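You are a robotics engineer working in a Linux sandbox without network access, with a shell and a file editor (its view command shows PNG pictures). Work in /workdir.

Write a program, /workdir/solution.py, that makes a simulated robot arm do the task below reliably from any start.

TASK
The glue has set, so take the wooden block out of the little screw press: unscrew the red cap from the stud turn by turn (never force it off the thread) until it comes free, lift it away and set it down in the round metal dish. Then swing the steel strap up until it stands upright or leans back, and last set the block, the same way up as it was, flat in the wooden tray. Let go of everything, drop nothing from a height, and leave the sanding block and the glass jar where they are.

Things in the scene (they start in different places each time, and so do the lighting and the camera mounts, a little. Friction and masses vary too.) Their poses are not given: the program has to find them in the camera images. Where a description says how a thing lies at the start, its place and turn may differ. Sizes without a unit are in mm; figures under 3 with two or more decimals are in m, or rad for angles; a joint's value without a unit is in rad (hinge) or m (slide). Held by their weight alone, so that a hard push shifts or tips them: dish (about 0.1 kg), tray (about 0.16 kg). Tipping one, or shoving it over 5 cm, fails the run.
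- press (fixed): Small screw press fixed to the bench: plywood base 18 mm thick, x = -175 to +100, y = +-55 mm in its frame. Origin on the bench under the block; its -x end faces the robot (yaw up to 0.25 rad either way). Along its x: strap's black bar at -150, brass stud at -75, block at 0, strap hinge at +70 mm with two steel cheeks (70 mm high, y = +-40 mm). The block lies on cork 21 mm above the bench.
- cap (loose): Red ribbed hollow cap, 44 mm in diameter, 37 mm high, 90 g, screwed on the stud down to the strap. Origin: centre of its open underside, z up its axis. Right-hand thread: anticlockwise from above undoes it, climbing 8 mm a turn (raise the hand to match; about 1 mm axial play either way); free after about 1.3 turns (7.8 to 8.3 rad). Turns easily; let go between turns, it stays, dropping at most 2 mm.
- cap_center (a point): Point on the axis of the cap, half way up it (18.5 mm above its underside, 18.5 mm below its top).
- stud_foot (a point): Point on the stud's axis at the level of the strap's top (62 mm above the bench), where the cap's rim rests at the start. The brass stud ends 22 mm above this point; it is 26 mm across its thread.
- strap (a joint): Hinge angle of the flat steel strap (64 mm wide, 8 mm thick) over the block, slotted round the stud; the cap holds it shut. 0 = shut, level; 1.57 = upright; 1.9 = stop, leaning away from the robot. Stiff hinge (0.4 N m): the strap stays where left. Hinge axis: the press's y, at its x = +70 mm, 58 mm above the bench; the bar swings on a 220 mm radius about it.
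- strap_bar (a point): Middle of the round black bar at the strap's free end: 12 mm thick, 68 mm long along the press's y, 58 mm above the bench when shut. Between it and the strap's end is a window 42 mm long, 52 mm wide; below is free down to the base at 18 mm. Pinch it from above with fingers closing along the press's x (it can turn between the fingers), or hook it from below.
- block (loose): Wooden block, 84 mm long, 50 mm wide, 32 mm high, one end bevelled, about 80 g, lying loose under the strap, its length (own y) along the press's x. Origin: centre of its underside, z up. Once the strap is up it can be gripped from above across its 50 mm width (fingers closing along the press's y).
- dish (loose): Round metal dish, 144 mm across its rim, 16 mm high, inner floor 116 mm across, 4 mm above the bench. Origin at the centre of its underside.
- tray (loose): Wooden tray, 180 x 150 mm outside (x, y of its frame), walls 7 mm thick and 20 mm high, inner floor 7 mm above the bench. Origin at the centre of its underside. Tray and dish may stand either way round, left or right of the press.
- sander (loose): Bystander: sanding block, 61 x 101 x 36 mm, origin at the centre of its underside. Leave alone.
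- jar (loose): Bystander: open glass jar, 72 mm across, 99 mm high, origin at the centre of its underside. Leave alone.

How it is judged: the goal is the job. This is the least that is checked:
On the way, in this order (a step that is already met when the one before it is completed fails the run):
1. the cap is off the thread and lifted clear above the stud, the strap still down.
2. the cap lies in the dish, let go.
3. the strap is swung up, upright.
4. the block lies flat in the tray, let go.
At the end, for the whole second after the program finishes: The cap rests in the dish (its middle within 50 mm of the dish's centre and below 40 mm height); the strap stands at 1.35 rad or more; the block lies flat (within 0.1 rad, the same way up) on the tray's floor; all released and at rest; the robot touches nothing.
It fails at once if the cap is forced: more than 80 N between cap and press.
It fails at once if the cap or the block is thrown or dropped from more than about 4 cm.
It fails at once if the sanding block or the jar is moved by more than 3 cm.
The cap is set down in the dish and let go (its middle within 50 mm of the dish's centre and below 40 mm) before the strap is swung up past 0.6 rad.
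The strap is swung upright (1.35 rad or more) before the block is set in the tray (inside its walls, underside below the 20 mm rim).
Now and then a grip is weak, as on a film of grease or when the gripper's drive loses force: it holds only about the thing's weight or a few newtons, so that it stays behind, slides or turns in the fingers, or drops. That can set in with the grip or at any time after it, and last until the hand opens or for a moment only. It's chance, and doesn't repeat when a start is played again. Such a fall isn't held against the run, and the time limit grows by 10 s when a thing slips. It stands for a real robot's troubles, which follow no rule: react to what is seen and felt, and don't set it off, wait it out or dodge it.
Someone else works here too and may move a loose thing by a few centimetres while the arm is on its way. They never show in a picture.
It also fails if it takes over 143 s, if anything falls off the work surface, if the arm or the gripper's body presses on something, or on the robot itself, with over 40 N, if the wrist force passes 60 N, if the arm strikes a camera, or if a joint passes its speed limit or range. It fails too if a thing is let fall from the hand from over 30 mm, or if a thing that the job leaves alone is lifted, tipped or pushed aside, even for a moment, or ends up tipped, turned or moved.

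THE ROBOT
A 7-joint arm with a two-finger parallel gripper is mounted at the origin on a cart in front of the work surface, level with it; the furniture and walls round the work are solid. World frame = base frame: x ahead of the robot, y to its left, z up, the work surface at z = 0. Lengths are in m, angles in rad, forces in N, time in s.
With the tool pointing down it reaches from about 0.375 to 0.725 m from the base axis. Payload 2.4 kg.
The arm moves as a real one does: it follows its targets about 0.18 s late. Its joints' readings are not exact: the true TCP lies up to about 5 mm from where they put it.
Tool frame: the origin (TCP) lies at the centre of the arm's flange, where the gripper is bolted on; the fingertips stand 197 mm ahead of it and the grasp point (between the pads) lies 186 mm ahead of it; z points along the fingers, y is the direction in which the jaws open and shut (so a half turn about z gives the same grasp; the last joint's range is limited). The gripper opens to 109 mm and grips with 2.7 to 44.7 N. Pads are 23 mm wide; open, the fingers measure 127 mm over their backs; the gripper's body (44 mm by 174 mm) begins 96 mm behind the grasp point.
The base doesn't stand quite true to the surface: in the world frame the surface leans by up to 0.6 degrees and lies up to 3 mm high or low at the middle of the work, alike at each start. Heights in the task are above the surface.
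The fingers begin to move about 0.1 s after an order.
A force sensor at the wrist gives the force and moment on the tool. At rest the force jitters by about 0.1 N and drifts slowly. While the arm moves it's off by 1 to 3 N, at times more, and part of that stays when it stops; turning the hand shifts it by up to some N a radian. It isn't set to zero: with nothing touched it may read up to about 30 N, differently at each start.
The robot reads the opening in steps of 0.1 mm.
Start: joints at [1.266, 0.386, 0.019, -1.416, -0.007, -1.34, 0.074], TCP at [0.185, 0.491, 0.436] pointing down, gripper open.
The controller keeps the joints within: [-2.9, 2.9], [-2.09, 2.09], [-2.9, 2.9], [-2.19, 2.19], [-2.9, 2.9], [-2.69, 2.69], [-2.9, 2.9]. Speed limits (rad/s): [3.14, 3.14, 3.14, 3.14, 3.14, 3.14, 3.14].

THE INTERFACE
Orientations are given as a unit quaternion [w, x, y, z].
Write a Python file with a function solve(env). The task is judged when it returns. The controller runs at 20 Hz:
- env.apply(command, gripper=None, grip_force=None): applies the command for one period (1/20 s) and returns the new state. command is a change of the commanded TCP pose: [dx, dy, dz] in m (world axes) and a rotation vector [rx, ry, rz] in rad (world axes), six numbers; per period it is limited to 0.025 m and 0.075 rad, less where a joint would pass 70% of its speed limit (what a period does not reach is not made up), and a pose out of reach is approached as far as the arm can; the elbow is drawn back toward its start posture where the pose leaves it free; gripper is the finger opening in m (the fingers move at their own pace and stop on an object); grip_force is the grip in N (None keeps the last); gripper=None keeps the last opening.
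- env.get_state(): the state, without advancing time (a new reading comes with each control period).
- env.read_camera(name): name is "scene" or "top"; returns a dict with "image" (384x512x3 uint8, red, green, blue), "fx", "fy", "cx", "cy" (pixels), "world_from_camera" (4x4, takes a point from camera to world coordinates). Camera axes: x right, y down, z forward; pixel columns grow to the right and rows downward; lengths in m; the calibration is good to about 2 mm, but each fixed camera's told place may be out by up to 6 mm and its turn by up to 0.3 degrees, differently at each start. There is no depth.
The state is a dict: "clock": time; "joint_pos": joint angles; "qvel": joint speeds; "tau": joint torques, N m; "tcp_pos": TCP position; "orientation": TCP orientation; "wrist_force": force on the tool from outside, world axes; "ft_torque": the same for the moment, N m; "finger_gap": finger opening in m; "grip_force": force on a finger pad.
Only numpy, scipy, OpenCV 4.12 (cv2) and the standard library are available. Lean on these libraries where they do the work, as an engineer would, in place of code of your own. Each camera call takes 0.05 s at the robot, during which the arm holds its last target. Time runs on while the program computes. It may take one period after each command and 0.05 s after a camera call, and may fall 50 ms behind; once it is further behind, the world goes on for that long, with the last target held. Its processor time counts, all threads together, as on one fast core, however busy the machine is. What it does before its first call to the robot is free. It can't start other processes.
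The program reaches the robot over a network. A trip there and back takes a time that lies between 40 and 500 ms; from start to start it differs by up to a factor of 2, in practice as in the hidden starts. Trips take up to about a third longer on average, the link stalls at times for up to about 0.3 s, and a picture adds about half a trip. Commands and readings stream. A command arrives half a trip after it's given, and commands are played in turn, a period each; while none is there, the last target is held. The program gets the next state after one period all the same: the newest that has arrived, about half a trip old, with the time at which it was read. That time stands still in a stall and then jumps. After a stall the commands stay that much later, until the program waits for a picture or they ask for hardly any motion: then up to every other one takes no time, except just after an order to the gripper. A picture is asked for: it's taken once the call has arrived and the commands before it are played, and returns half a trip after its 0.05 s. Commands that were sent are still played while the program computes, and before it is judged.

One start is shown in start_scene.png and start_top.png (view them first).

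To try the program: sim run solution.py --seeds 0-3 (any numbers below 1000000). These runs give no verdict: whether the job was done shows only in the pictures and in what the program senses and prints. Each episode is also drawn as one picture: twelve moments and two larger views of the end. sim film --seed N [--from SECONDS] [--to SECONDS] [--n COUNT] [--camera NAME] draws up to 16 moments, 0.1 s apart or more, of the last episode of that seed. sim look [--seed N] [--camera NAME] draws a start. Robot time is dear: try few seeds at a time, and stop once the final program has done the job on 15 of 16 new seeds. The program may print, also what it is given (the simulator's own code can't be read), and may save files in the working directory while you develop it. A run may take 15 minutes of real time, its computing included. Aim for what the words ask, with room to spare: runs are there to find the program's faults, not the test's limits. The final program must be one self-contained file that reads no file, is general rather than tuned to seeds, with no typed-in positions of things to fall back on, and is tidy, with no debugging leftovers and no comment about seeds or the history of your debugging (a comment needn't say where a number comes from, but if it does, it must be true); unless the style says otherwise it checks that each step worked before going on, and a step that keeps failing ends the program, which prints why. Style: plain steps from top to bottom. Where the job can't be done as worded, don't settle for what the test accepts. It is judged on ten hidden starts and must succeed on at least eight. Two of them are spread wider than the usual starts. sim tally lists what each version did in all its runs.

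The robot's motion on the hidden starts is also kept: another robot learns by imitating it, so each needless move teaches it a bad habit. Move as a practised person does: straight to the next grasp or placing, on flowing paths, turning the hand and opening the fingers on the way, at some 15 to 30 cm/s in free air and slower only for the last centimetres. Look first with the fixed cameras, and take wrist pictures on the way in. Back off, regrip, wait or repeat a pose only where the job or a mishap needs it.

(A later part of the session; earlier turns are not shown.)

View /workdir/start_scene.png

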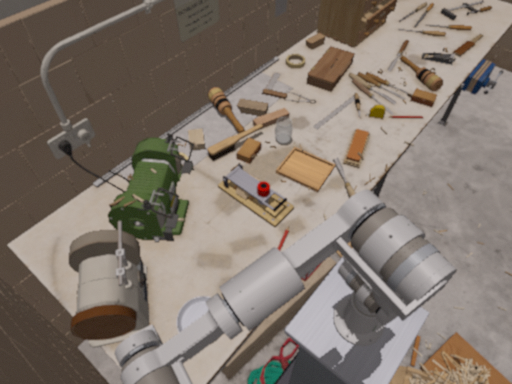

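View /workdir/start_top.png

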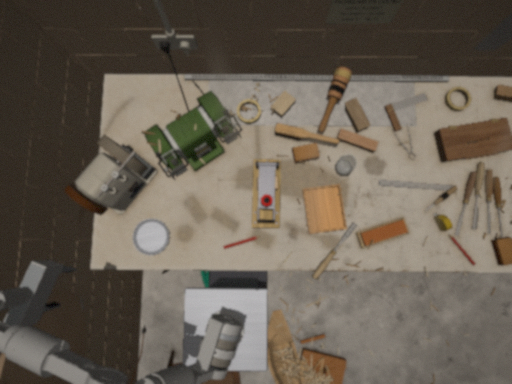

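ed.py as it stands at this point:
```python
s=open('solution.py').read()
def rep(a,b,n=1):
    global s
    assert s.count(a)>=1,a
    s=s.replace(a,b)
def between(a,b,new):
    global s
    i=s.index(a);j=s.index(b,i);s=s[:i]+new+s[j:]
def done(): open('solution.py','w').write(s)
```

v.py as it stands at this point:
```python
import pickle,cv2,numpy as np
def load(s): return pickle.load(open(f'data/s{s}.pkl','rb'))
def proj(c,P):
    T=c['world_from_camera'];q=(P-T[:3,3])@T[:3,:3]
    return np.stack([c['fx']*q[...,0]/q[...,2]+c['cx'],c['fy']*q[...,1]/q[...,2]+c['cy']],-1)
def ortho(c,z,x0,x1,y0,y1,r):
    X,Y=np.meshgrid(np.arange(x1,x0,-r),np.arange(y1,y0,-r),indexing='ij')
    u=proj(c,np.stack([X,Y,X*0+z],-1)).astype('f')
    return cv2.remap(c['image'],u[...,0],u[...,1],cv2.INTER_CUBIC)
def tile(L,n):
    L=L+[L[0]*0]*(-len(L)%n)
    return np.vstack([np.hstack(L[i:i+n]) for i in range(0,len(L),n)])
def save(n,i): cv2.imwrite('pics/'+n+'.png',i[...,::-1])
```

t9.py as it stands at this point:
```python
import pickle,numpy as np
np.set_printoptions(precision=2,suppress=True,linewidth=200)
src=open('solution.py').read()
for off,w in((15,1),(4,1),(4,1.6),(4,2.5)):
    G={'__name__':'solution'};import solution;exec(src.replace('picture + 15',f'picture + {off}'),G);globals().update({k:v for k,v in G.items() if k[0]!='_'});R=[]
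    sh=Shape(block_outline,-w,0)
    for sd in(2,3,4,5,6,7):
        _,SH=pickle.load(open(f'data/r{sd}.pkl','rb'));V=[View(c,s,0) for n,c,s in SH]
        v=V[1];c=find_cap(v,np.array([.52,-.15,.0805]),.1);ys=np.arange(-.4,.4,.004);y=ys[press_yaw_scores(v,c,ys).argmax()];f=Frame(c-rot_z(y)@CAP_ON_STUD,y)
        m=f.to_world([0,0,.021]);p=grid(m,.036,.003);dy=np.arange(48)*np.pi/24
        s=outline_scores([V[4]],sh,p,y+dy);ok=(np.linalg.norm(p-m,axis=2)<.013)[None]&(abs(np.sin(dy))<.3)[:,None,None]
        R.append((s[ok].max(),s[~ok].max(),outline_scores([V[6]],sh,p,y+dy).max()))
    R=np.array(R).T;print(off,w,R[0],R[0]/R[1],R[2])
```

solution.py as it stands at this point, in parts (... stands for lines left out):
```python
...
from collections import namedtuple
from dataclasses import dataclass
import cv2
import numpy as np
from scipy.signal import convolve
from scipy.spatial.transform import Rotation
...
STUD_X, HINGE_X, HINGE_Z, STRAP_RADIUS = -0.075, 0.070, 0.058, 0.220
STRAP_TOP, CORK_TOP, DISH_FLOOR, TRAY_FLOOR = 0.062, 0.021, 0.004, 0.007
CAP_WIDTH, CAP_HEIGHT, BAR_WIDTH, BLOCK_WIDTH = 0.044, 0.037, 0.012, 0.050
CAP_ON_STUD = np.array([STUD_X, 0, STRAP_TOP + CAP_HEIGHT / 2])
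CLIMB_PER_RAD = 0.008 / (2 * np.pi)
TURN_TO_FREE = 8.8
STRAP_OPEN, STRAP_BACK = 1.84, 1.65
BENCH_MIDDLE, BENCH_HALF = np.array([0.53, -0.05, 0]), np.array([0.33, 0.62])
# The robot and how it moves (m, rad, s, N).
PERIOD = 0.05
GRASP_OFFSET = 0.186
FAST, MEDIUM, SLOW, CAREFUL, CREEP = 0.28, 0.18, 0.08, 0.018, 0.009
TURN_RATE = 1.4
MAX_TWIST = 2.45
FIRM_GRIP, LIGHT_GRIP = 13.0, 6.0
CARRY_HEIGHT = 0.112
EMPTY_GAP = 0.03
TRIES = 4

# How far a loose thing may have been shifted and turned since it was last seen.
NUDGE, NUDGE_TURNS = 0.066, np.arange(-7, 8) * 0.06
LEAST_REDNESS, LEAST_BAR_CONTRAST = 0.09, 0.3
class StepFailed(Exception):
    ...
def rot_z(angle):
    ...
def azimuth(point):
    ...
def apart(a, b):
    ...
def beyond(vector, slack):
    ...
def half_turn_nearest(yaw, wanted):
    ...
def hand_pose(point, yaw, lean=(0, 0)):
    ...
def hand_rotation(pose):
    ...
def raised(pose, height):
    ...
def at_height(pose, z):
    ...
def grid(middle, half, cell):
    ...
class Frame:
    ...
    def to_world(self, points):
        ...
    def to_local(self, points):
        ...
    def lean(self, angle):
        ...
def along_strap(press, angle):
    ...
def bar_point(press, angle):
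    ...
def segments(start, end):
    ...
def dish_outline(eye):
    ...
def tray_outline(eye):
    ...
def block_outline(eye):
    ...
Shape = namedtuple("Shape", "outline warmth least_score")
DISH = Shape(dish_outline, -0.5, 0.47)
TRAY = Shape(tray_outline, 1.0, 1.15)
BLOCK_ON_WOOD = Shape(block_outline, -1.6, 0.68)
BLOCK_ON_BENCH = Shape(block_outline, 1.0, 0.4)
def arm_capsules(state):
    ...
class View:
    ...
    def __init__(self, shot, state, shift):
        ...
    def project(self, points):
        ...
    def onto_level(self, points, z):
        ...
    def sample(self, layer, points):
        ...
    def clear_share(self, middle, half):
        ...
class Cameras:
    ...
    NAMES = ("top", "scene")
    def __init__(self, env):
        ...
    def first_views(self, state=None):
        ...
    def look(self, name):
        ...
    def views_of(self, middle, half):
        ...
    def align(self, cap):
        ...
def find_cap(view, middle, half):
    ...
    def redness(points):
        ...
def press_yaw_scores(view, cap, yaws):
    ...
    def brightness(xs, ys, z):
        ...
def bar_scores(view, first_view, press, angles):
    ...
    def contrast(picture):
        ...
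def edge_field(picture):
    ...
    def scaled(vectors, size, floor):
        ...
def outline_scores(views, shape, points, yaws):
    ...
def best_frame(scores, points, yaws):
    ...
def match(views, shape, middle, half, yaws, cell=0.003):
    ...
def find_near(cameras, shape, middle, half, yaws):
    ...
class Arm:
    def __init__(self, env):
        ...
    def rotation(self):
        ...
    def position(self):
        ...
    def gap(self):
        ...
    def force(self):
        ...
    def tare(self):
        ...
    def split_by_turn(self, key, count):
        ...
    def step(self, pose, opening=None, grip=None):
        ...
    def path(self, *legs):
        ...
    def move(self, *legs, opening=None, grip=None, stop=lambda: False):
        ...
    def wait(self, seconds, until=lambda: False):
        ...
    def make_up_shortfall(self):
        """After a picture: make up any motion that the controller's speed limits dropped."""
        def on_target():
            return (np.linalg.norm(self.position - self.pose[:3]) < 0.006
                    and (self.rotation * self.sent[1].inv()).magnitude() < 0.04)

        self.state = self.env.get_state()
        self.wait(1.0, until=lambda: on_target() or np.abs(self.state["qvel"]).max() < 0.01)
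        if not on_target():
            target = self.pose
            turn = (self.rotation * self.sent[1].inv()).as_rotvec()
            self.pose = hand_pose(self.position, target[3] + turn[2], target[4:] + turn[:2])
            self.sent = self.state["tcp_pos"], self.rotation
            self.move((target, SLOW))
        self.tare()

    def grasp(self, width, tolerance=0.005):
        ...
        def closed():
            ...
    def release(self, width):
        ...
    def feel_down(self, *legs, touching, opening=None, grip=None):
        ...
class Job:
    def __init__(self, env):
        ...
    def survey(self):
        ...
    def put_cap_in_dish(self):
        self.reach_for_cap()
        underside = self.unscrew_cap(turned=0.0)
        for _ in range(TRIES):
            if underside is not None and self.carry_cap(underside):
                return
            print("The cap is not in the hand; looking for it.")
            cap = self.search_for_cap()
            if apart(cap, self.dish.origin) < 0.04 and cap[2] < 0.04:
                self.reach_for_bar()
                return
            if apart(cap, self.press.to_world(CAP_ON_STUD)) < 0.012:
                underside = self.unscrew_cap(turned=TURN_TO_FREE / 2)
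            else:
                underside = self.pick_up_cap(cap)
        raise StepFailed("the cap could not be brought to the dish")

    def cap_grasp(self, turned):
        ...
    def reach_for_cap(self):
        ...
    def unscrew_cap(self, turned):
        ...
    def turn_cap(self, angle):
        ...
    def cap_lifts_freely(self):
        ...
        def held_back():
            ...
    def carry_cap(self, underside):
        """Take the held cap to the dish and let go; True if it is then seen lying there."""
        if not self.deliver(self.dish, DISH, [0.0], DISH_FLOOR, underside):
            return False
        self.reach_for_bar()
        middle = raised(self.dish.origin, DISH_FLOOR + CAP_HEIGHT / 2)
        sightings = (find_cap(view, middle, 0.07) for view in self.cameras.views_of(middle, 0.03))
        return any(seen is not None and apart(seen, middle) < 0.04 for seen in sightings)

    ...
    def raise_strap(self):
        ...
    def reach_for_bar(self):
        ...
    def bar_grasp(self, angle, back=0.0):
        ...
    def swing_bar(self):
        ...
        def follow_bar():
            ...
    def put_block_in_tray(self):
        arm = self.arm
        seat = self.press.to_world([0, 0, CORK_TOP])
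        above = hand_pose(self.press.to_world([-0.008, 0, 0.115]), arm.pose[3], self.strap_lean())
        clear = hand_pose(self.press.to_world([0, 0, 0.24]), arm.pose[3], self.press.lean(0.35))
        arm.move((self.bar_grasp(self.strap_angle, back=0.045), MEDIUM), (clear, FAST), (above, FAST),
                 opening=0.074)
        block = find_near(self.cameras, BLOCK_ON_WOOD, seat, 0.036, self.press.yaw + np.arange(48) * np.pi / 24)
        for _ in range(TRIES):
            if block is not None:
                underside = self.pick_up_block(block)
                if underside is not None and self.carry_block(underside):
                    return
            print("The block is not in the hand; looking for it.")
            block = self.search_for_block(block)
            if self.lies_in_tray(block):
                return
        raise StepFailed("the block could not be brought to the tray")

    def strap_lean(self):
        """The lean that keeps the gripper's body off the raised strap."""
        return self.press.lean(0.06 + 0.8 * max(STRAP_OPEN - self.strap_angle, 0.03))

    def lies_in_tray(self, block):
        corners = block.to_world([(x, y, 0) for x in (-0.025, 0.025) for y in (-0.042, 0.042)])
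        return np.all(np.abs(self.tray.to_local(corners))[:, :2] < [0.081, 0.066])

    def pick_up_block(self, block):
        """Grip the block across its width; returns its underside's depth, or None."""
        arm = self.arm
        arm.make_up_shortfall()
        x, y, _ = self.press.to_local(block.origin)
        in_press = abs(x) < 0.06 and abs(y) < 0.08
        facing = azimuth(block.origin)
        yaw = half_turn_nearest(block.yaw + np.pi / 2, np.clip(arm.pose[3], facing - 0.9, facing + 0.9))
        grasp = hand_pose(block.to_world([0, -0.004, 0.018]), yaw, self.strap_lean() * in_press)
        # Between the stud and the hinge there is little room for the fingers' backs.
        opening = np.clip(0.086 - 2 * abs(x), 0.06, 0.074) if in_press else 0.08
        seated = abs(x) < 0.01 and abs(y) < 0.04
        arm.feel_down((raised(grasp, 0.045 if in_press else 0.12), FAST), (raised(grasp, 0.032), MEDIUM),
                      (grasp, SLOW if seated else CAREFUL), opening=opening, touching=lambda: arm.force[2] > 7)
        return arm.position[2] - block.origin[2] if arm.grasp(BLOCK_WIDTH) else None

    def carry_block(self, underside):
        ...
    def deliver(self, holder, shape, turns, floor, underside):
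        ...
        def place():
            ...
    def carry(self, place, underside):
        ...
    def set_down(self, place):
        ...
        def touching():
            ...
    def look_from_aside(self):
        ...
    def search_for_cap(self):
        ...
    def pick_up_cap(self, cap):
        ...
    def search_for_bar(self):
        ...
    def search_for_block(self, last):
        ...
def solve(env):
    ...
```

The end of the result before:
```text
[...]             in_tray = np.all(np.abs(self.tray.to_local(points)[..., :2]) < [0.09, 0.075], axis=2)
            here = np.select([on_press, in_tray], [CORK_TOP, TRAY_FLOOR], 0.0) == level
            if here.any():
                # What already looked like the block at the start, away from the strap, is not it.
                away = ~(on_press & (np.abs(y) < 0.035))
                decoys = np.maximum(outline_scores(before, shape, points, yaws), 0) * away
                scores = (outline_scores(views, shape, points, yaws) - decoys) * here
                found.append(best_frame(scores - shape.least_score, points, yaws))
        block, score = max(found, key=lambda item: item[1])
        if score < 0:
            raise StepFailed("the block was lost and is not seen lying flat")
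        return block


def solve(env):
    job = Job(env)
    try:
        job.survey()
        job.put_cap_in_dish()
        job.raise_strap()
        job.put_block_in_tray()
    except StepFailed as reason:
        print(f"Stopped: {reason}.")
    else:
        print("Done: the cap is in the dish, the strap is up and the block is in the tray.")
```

```bash
cd /workdir; python3 - <<'E'
from ed import *
rep('self.wait(1.0, until=lambda: on_target() or np.abs(self.state["qvel"]).max() < 0.01)','self.wait(1.6, until=on_target)')
rep('After a picture: make up any motion that','Check that the hand has arrived; make up what')
rep("CARRY_HEIGHT = 0.112","CARRY_HEIGHT = 0.12")
rep("self.dish.origin) < 0.04 and","self.dish.origin) < 0.043 and");rep("apart(seen, middle) < 0.04 ","apart(seen, middle) < 0.043 ")
rep("        block = find_near(self.cameras, BLOCK_ON_WOOD, seat, 0.036, self.press.yaw + np.arange(48) * np.pi / 24)","        yaws = self.press.yaw + np.arange(48) * np.pi / 24\n        block = find_near(self.cameras, BLOCK_ON_WOOD, seat, 0.036, yaws)")
between("    def strap_lean","    def lies_in",'''    def strap_lean(self, x=0.0):
        """The lean that keeps the gripper's body off the raised strap, grasping at the press's x."""
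        return self.press.lean(0.06 + 0.8 * max(STRAP_OPEN - self.strap_angle, 0.03) + 7 * max(x - 0.003, 0))

''')
rep("self.strap_lean() * in_press","self.strap_lean(x) * in_press")
between("        arm.feel_down((raised(grasp, 0.045 if","        return arm.position[2] - block",'''        above = raised(grasp, 0.045 if apart(arm.pose, grasp) < 0.03 else 0.11)
        arm.feel_down((above, FAST), (raised(grasp, 0.032), MEDIUM), (grasp, SLOW if seated else CAREFUL),
                      opening=opening, touching=lambda: arm.force[2] > 7)
''')
done()
E
python3 -c "import solution" && sim run solution.py --seeds 500-515 | sed 's/(forces smoothed.*limit)//' | grep -v printed:
cat > ends.py <<'E'
import sys,glob,os
from v import *
L=[]
for s in range(int(sys.argv[1]),int(sys.argv[2])):
    f=cv2.imread(max(glob.glob(f'pics/film_*_{s}.png'),key=os.path.getmtime))[675:,:,::-1]
    im=cv2.resize(np.hstack([f[110:330,140:460],f[130:350,810:1050]]),None,fx=1.7,fy=1.7,interpolation=cv2.INTER_CUBIC)
    cv2.putText(im,str(s),(5,25),0,.9,(255,255,0),2);L.append(im)
save('a',tile(L[:8],2));save('b',tile(L[8:] or L,2))
E
python3 ends.py 500 516
```

View /workdir/pics/a.png

View /workdir/pics/b.png

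```text
seed 500: ran (43.85 s, 0.53 s of it while the program computed)
  peaks : {'wrist_N': 16.34, 'joint_speed': 0.47}; upsets: ['dish was moved 22 mm at 19.8 s']
    Done: the cap is in the dish, the strap is up and the block is in the tray.
seed 501: ran (43.42 s, 0.54 s of it while the program computed)
  peaks : {'wrist_N': 12.68, 'joint_speed': 0.45}
    Done: the cap is in the dish, the strap is up and the block is in the tray.
seed 502: ran (47.97 s, 0.57 s of it while the program computed)
  peaks : {'wrist_N': 19.1, 'joint_speed': 0.45}; upsets: ['dish was moved 20 mm at 5.4 s']
    Done: the cap is in the dish, the strap is up and the block is in the tray.
seed 503: ran (46.09 s, 0.58 s of it while the program computed)
  peaks : {'wrist_N': 16.33, 'joint_speed': 0.43}
    Done: the cap is in the dish, the strap is up and the block is in the tray.
seed 504: ran (43.06 s, 0.55 s of it while the program computed)
  peaks : {'wrist_N': 12.54, 'joint_speed': 0.46}
    Done: the cap is in the dish, the strap is up and the block is in the tray.
seed 505: ran (46.74 s, 0.56 s of it while the program computed)
  peaks : {'wrist_N': 15.67, 'joint_speed': 0.44}
    Done: the cap is in the dish, the strap is up and the block is in the tray.
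seed 506: ran (45.72 s, 0.55 s of it while the program computed)
  peaks : {'wrist_N': 16.19, 'joint_speed': 0.44}; upsets: ['dish was moved 34 mm at 3.8 s']
    Done: the cap is in the dish, the strap is up and the block is in the tray.
seed 507: ran (46.36 s, 0.56 s of it while the program computed)
  peaks : {'wrist_N': 16.04, 'joint_speed': 0.45}
    Done: the cap is in the dish, the strap is up and the block is in the tray.
seed 508: ran (43.49 s, 0.56 s of it while the program computed)
  peaks : {'wrist_N': 12.91, 'joint_speed': 0.44}; upsets: ['dish was moved 34 mm at 20.0 s']
    Done: the cap is in the dish, the strap is up and the block is in the tray.
seed 509: ran (43.74 s, 0.56 s of it while the program computed)
  peaks : {'wrist_N': 13.28, 'joint_speed': 0.45}
    Done: the cap is in the dish, the strap is up and the block is in the tray.
seed 510: ran (46.1 s, 0.53 s of it while the program computed)
  peaks : {'wrist_N': 15.7, 'joint_speed': 0.47}
    Done: the cap is in the dish, the strap is up and the block is in the tray.
seed 511: ran (47.51 s, 0.58 s of it while the program computed)
  peaks : {'wrist_N': 13.97, 'joint_speed': 0.48}
    Done: the cap is in the dish, the strap is up and the block is in the tray.
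seed 512: ran (42.63 s, 0.57 s of it while the program computed)
  peaks : {'wrist_N': 18.36, 'joint_speed': 0.43}
    Done: the cap is in the dish, the strap is up and the block is in the tray.
seed 513: ran (45.36 s, 0.57 s of it while the program computed)
  peaks : {'wrist_N': 14.92, 'joint_speed': 0.44}; upsets: ['dish was moved 31 mm at 20.3 s']
    Done: the cap is in the dish, the strap is up and the block is in the tray.
seed 514: ran (43.85 s, 0.54 s of it while the program computed)
  peaks : {'wrist_N': 13.05, 'joint_speed': 0.44}
    Done: the cap is in the dish, the strap is up and the block is in the tray.
seed 515: ran (46.45 s, 0.57 s of it while the program computed)
  peaks : {'wrist_N': 13.91, 'joint_speed': 0.45}
    Done: the cap is in the dish, the strap is up and the block is in the tray.
seed 500 drawn, picture: /workdir/pics/film_68_500.png
seed 501 drawn, picture: /workdir/pics/film_68_501.png
seed 502 drawn, picture: /workdir/pics/film_68_502.png
seed 503 drawn, picture: /workdir/pics/film_68_503.png
seed 504 drawn, picture: /workdir/pics/film_68_504.png
seed 505 drawn, picture: /workdir/pics/film_68_505.png
seed 506 drawn, picture: /workdir/pics/film_68_506.png
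seed 507 drawn, picture: /workdir/pics/film_68_507.png
seed 508 drawn, picture: /workdir/pics/film_68_508.png
seed 509 drawn, picture: /workdir/pics/film_68_509.png
seed 510 drawn, picture: /workdir/pics/film_68_510.png
seed 511 drawn, picture: /workdir/pics/film_68_511.png
seed 512 drawn, picture: /workdir/pics/film_68_512.png
seed 513 drawn, picture: /workdir/pics/film_68_513.png
seed 514 drawn, picture: /workdir/pics/film_68_514.png
seed 515 drawn, picture: /workdir/pics/film_68_515.png
16 run
```

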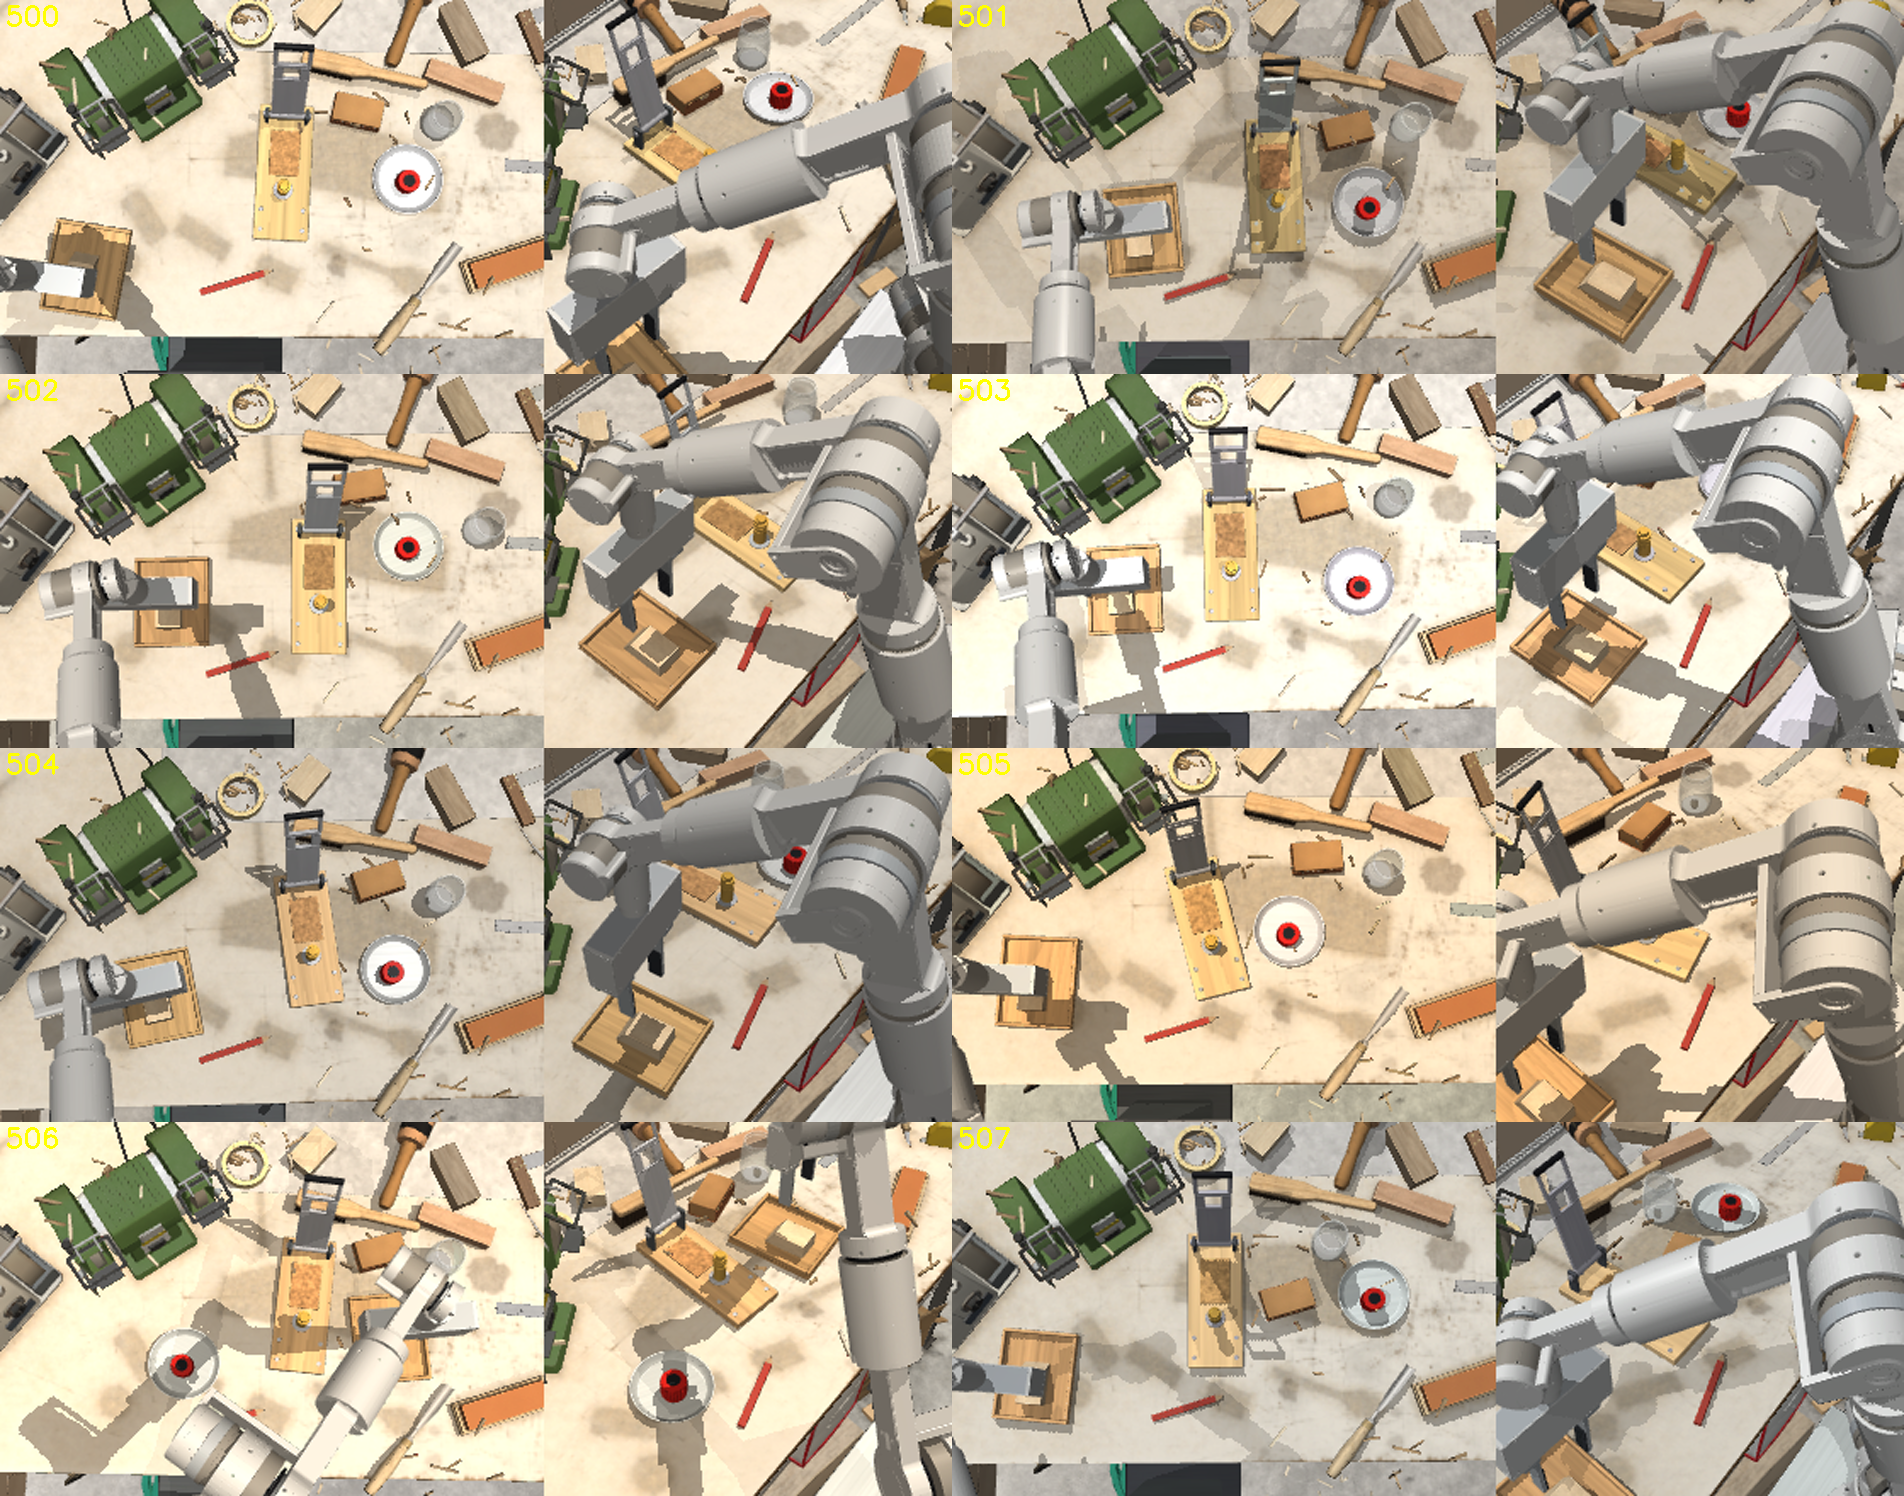

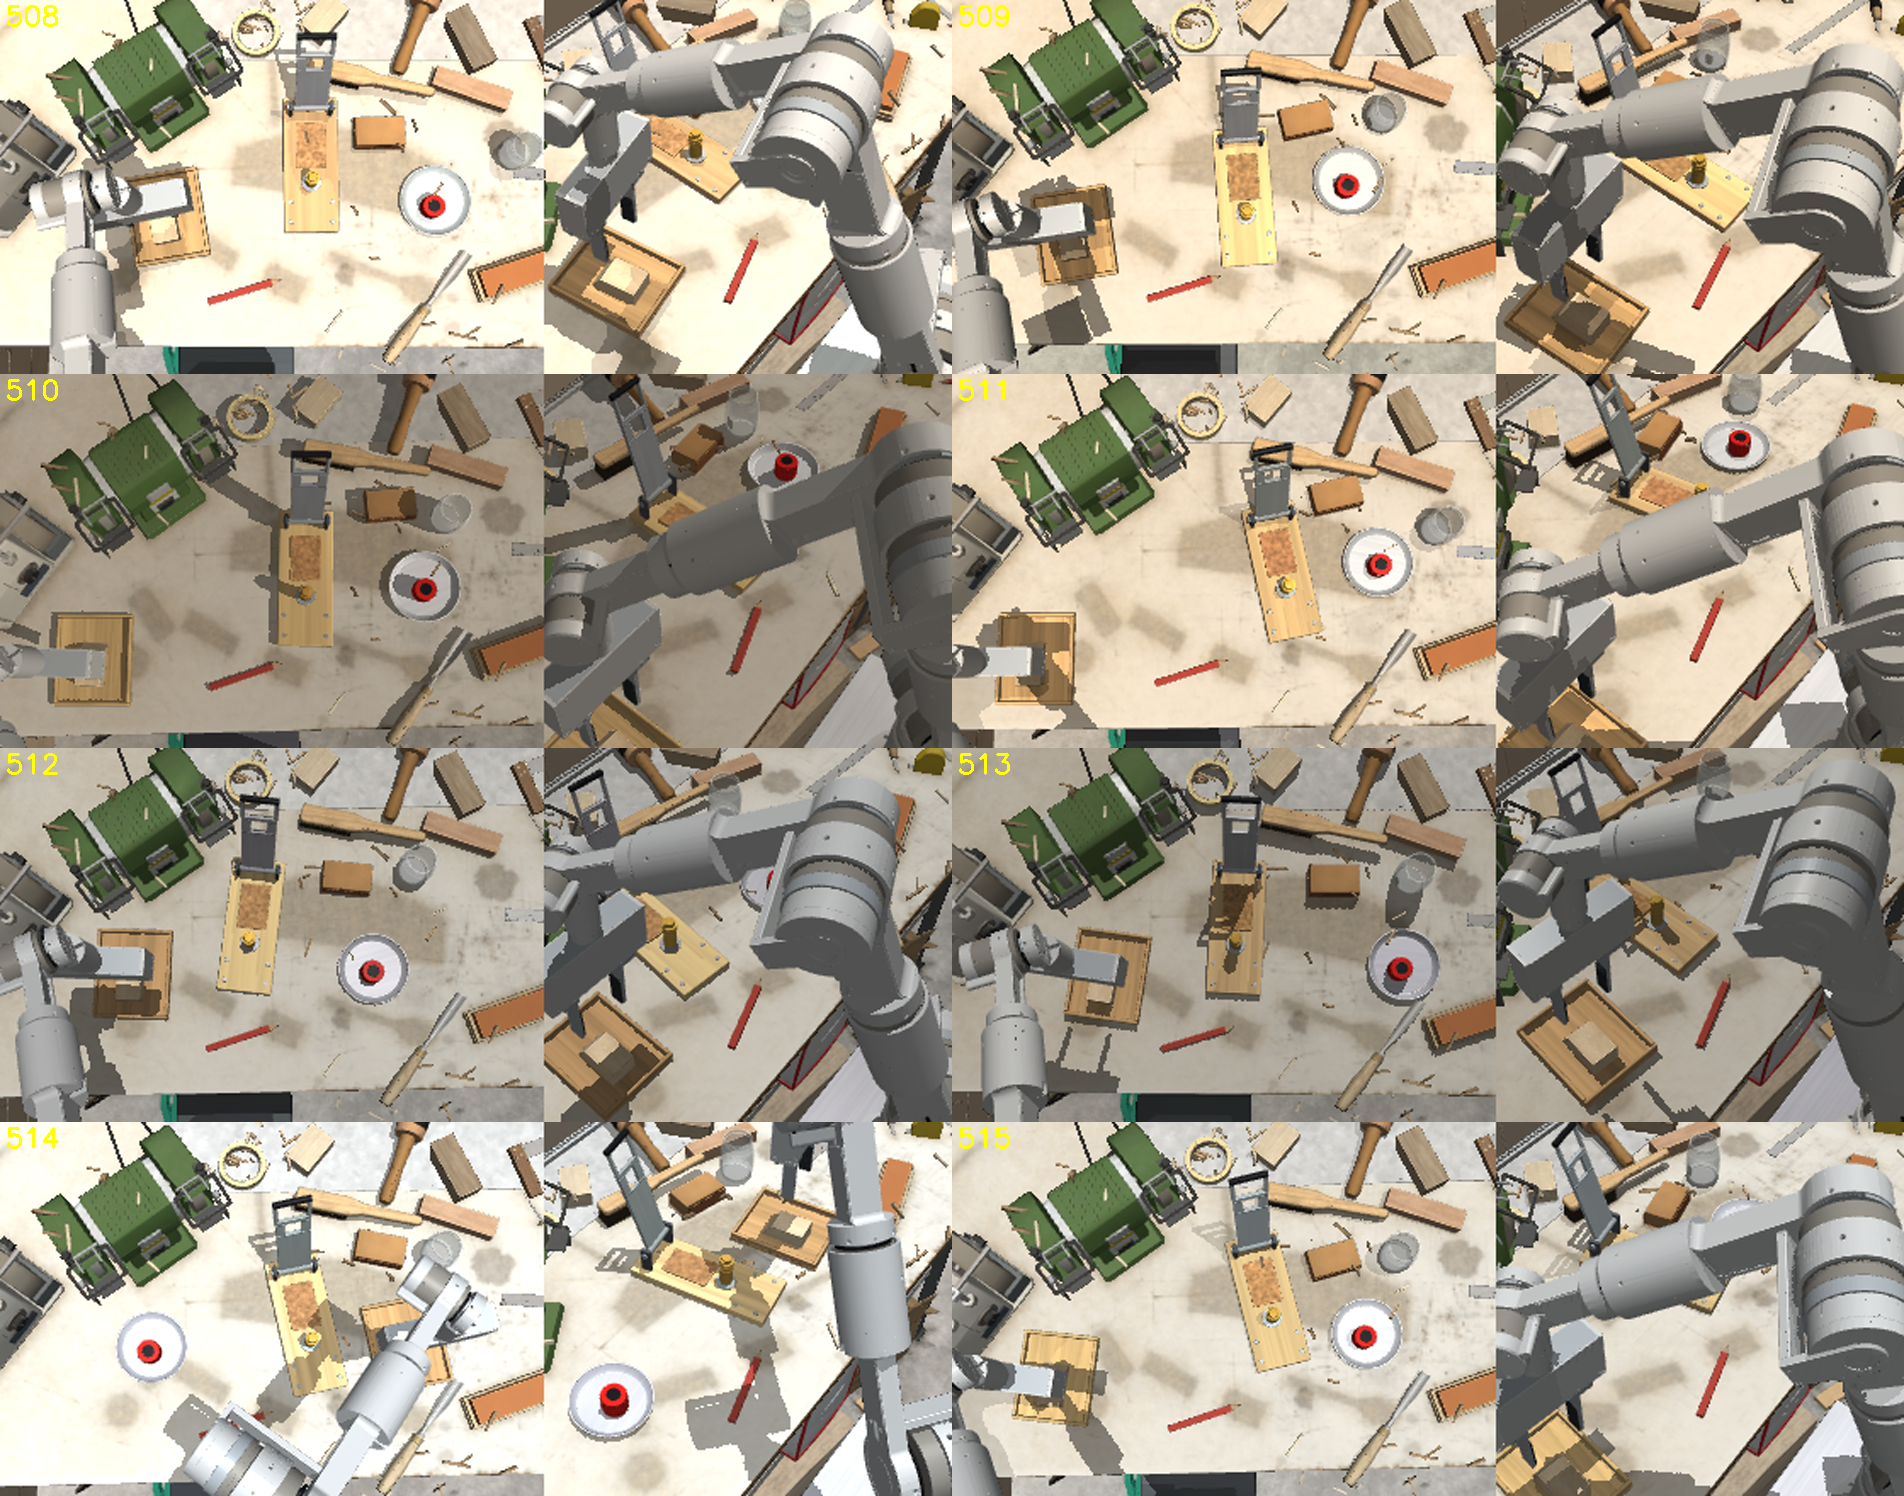

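```bash
cd /workdir; python3 - <<'E'
from v import *
L=[]
for s in(500,507,510,511,508,505):
    f=cv2.imread(f'pics/film_68_{s}.png')[675:,:,::-1]
    c=f[170:330,770:930] if s==508 else f[100:260,750:910] if s==505 else f[250:410,740:900]
    im=cv2.resize(c,None,fx=4,fy=4,interpolation=cv2.INTER_CUBIC);cv2.putText(im,str(s),(5,25),0,.9,(255,255,0),2);L.append(im)
save('a',tile(L,3))
E
sim tally | tail -8
```

View /workdir/pics/a.png

```text
version 10, dev.py: 1 runs, on seeds 8; peak wrist force 14 N, highest fall 0 mm, largest shift of a thing to be left alone 0 mm
version 11, dev.py: 2 runs, on seeds 9-10; peak wrist force 14 N, highest fall 91 mm, largest shift of a thing to be left alone 0 mm
version 12, dev.py: 1 runs, on seeds 11; peak wrist force 23 N, highest fall 0 mm, largest shift of a thing to be left alone 0 mm
version 13, dev.py: 1 runs, on seeds 14; peak wrist force 8 N, highest fall 1 mm, largest shift of a thing to be left alone 0 mm
version 14, dev.py: 1 runs, on seeds 14; peak wrist force 9 N, highest fall 0 mm, largest shift of a thing to be left alone 0 mm
version 15, dev.py: 1 runs, on seeds 16; peak wrist force 14 N, highest fall 0 mm, largest shift of a thing to be left alone 0 mm
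version 16, dev.py: 1 runs, on seeds 14; peak wrist force 11 N, highest fall 90 mm, largest shift of a thing to be left alone 0 mm
version 17, solution.py as it stands: 16 runs, on seeds 500-515; peak wrist force 19 N, highest fall 0 mm, largest shift of a thing to be left alone 0 mm
```

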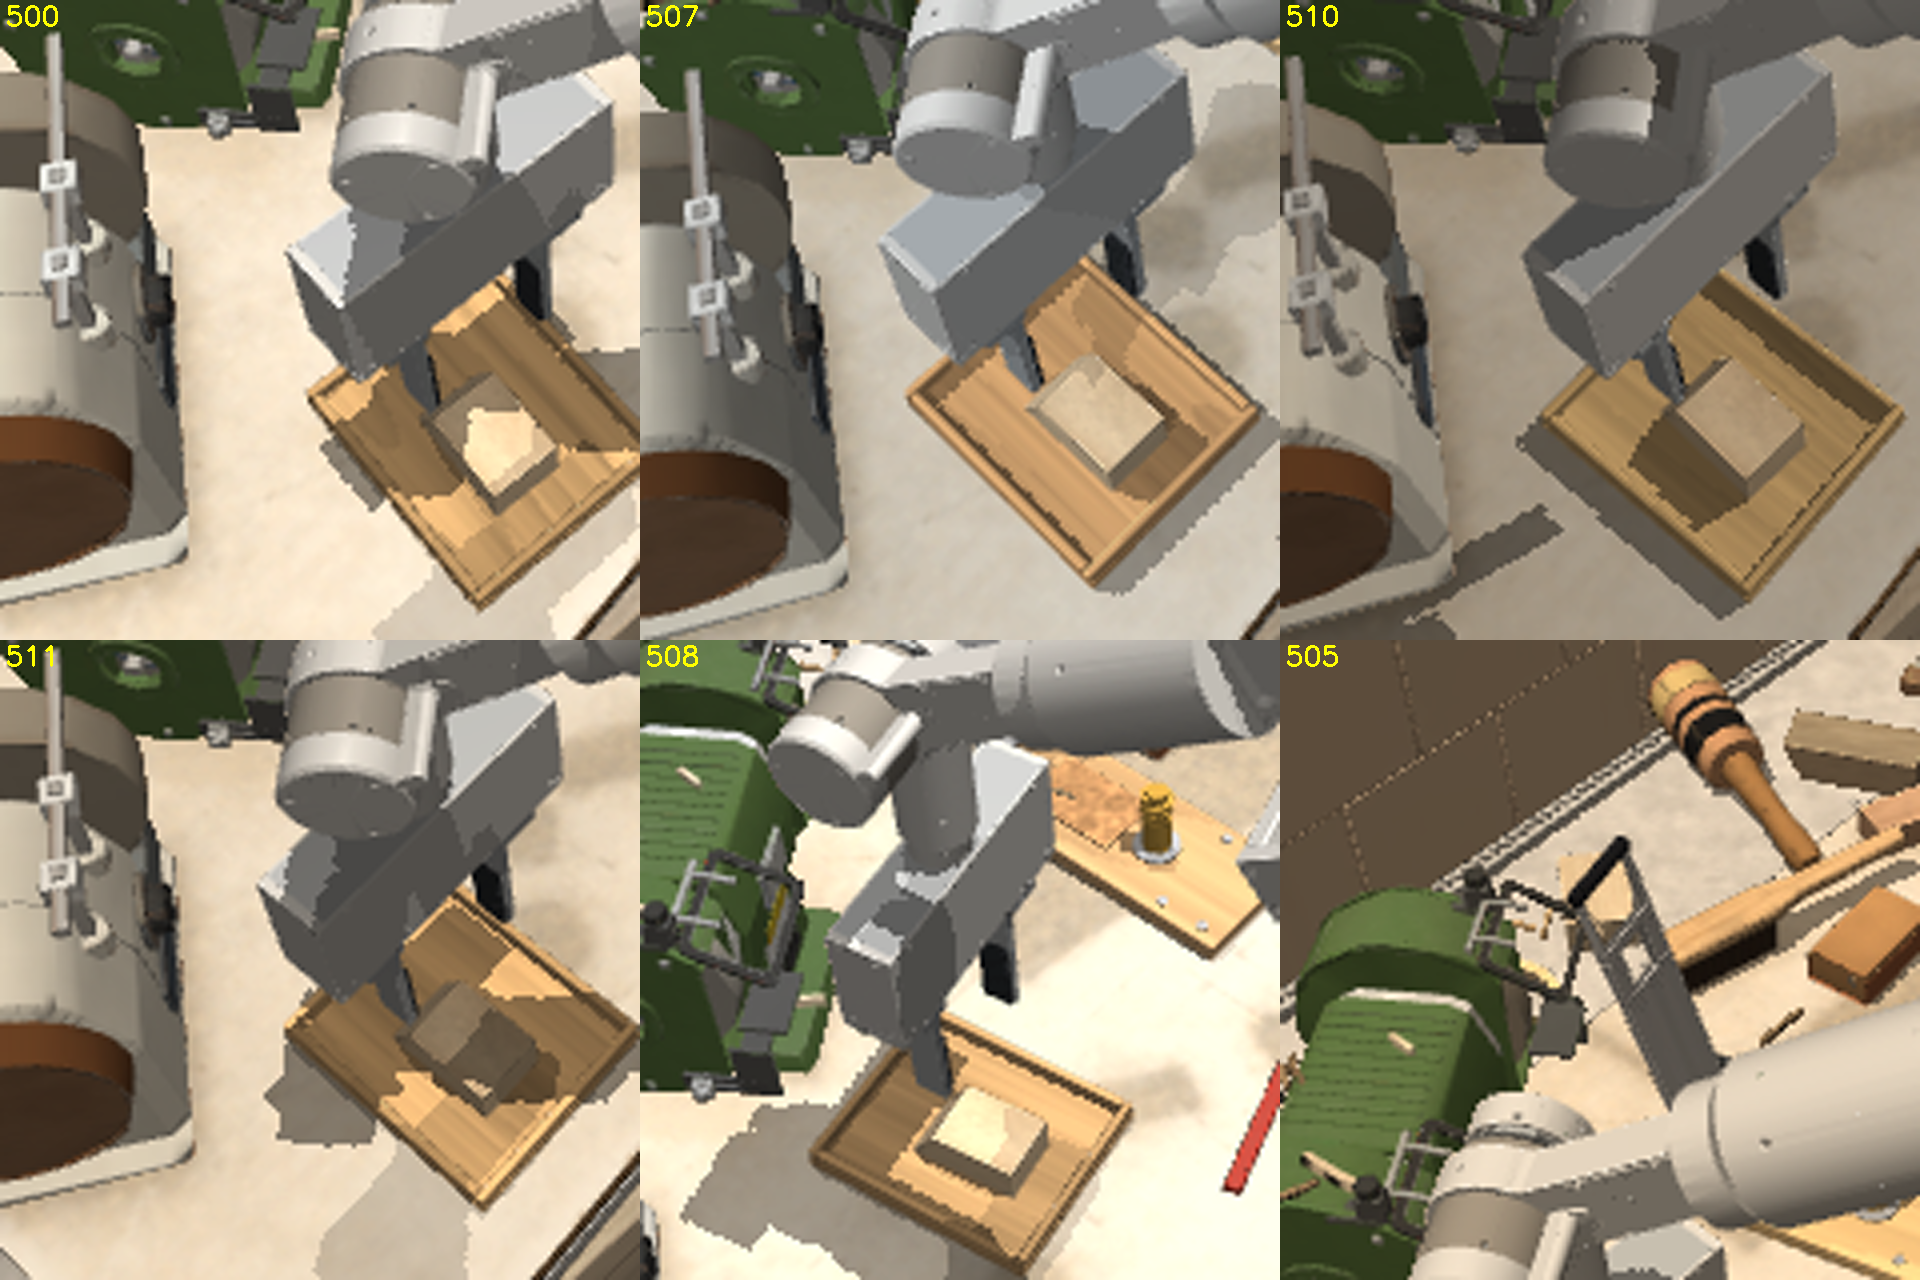

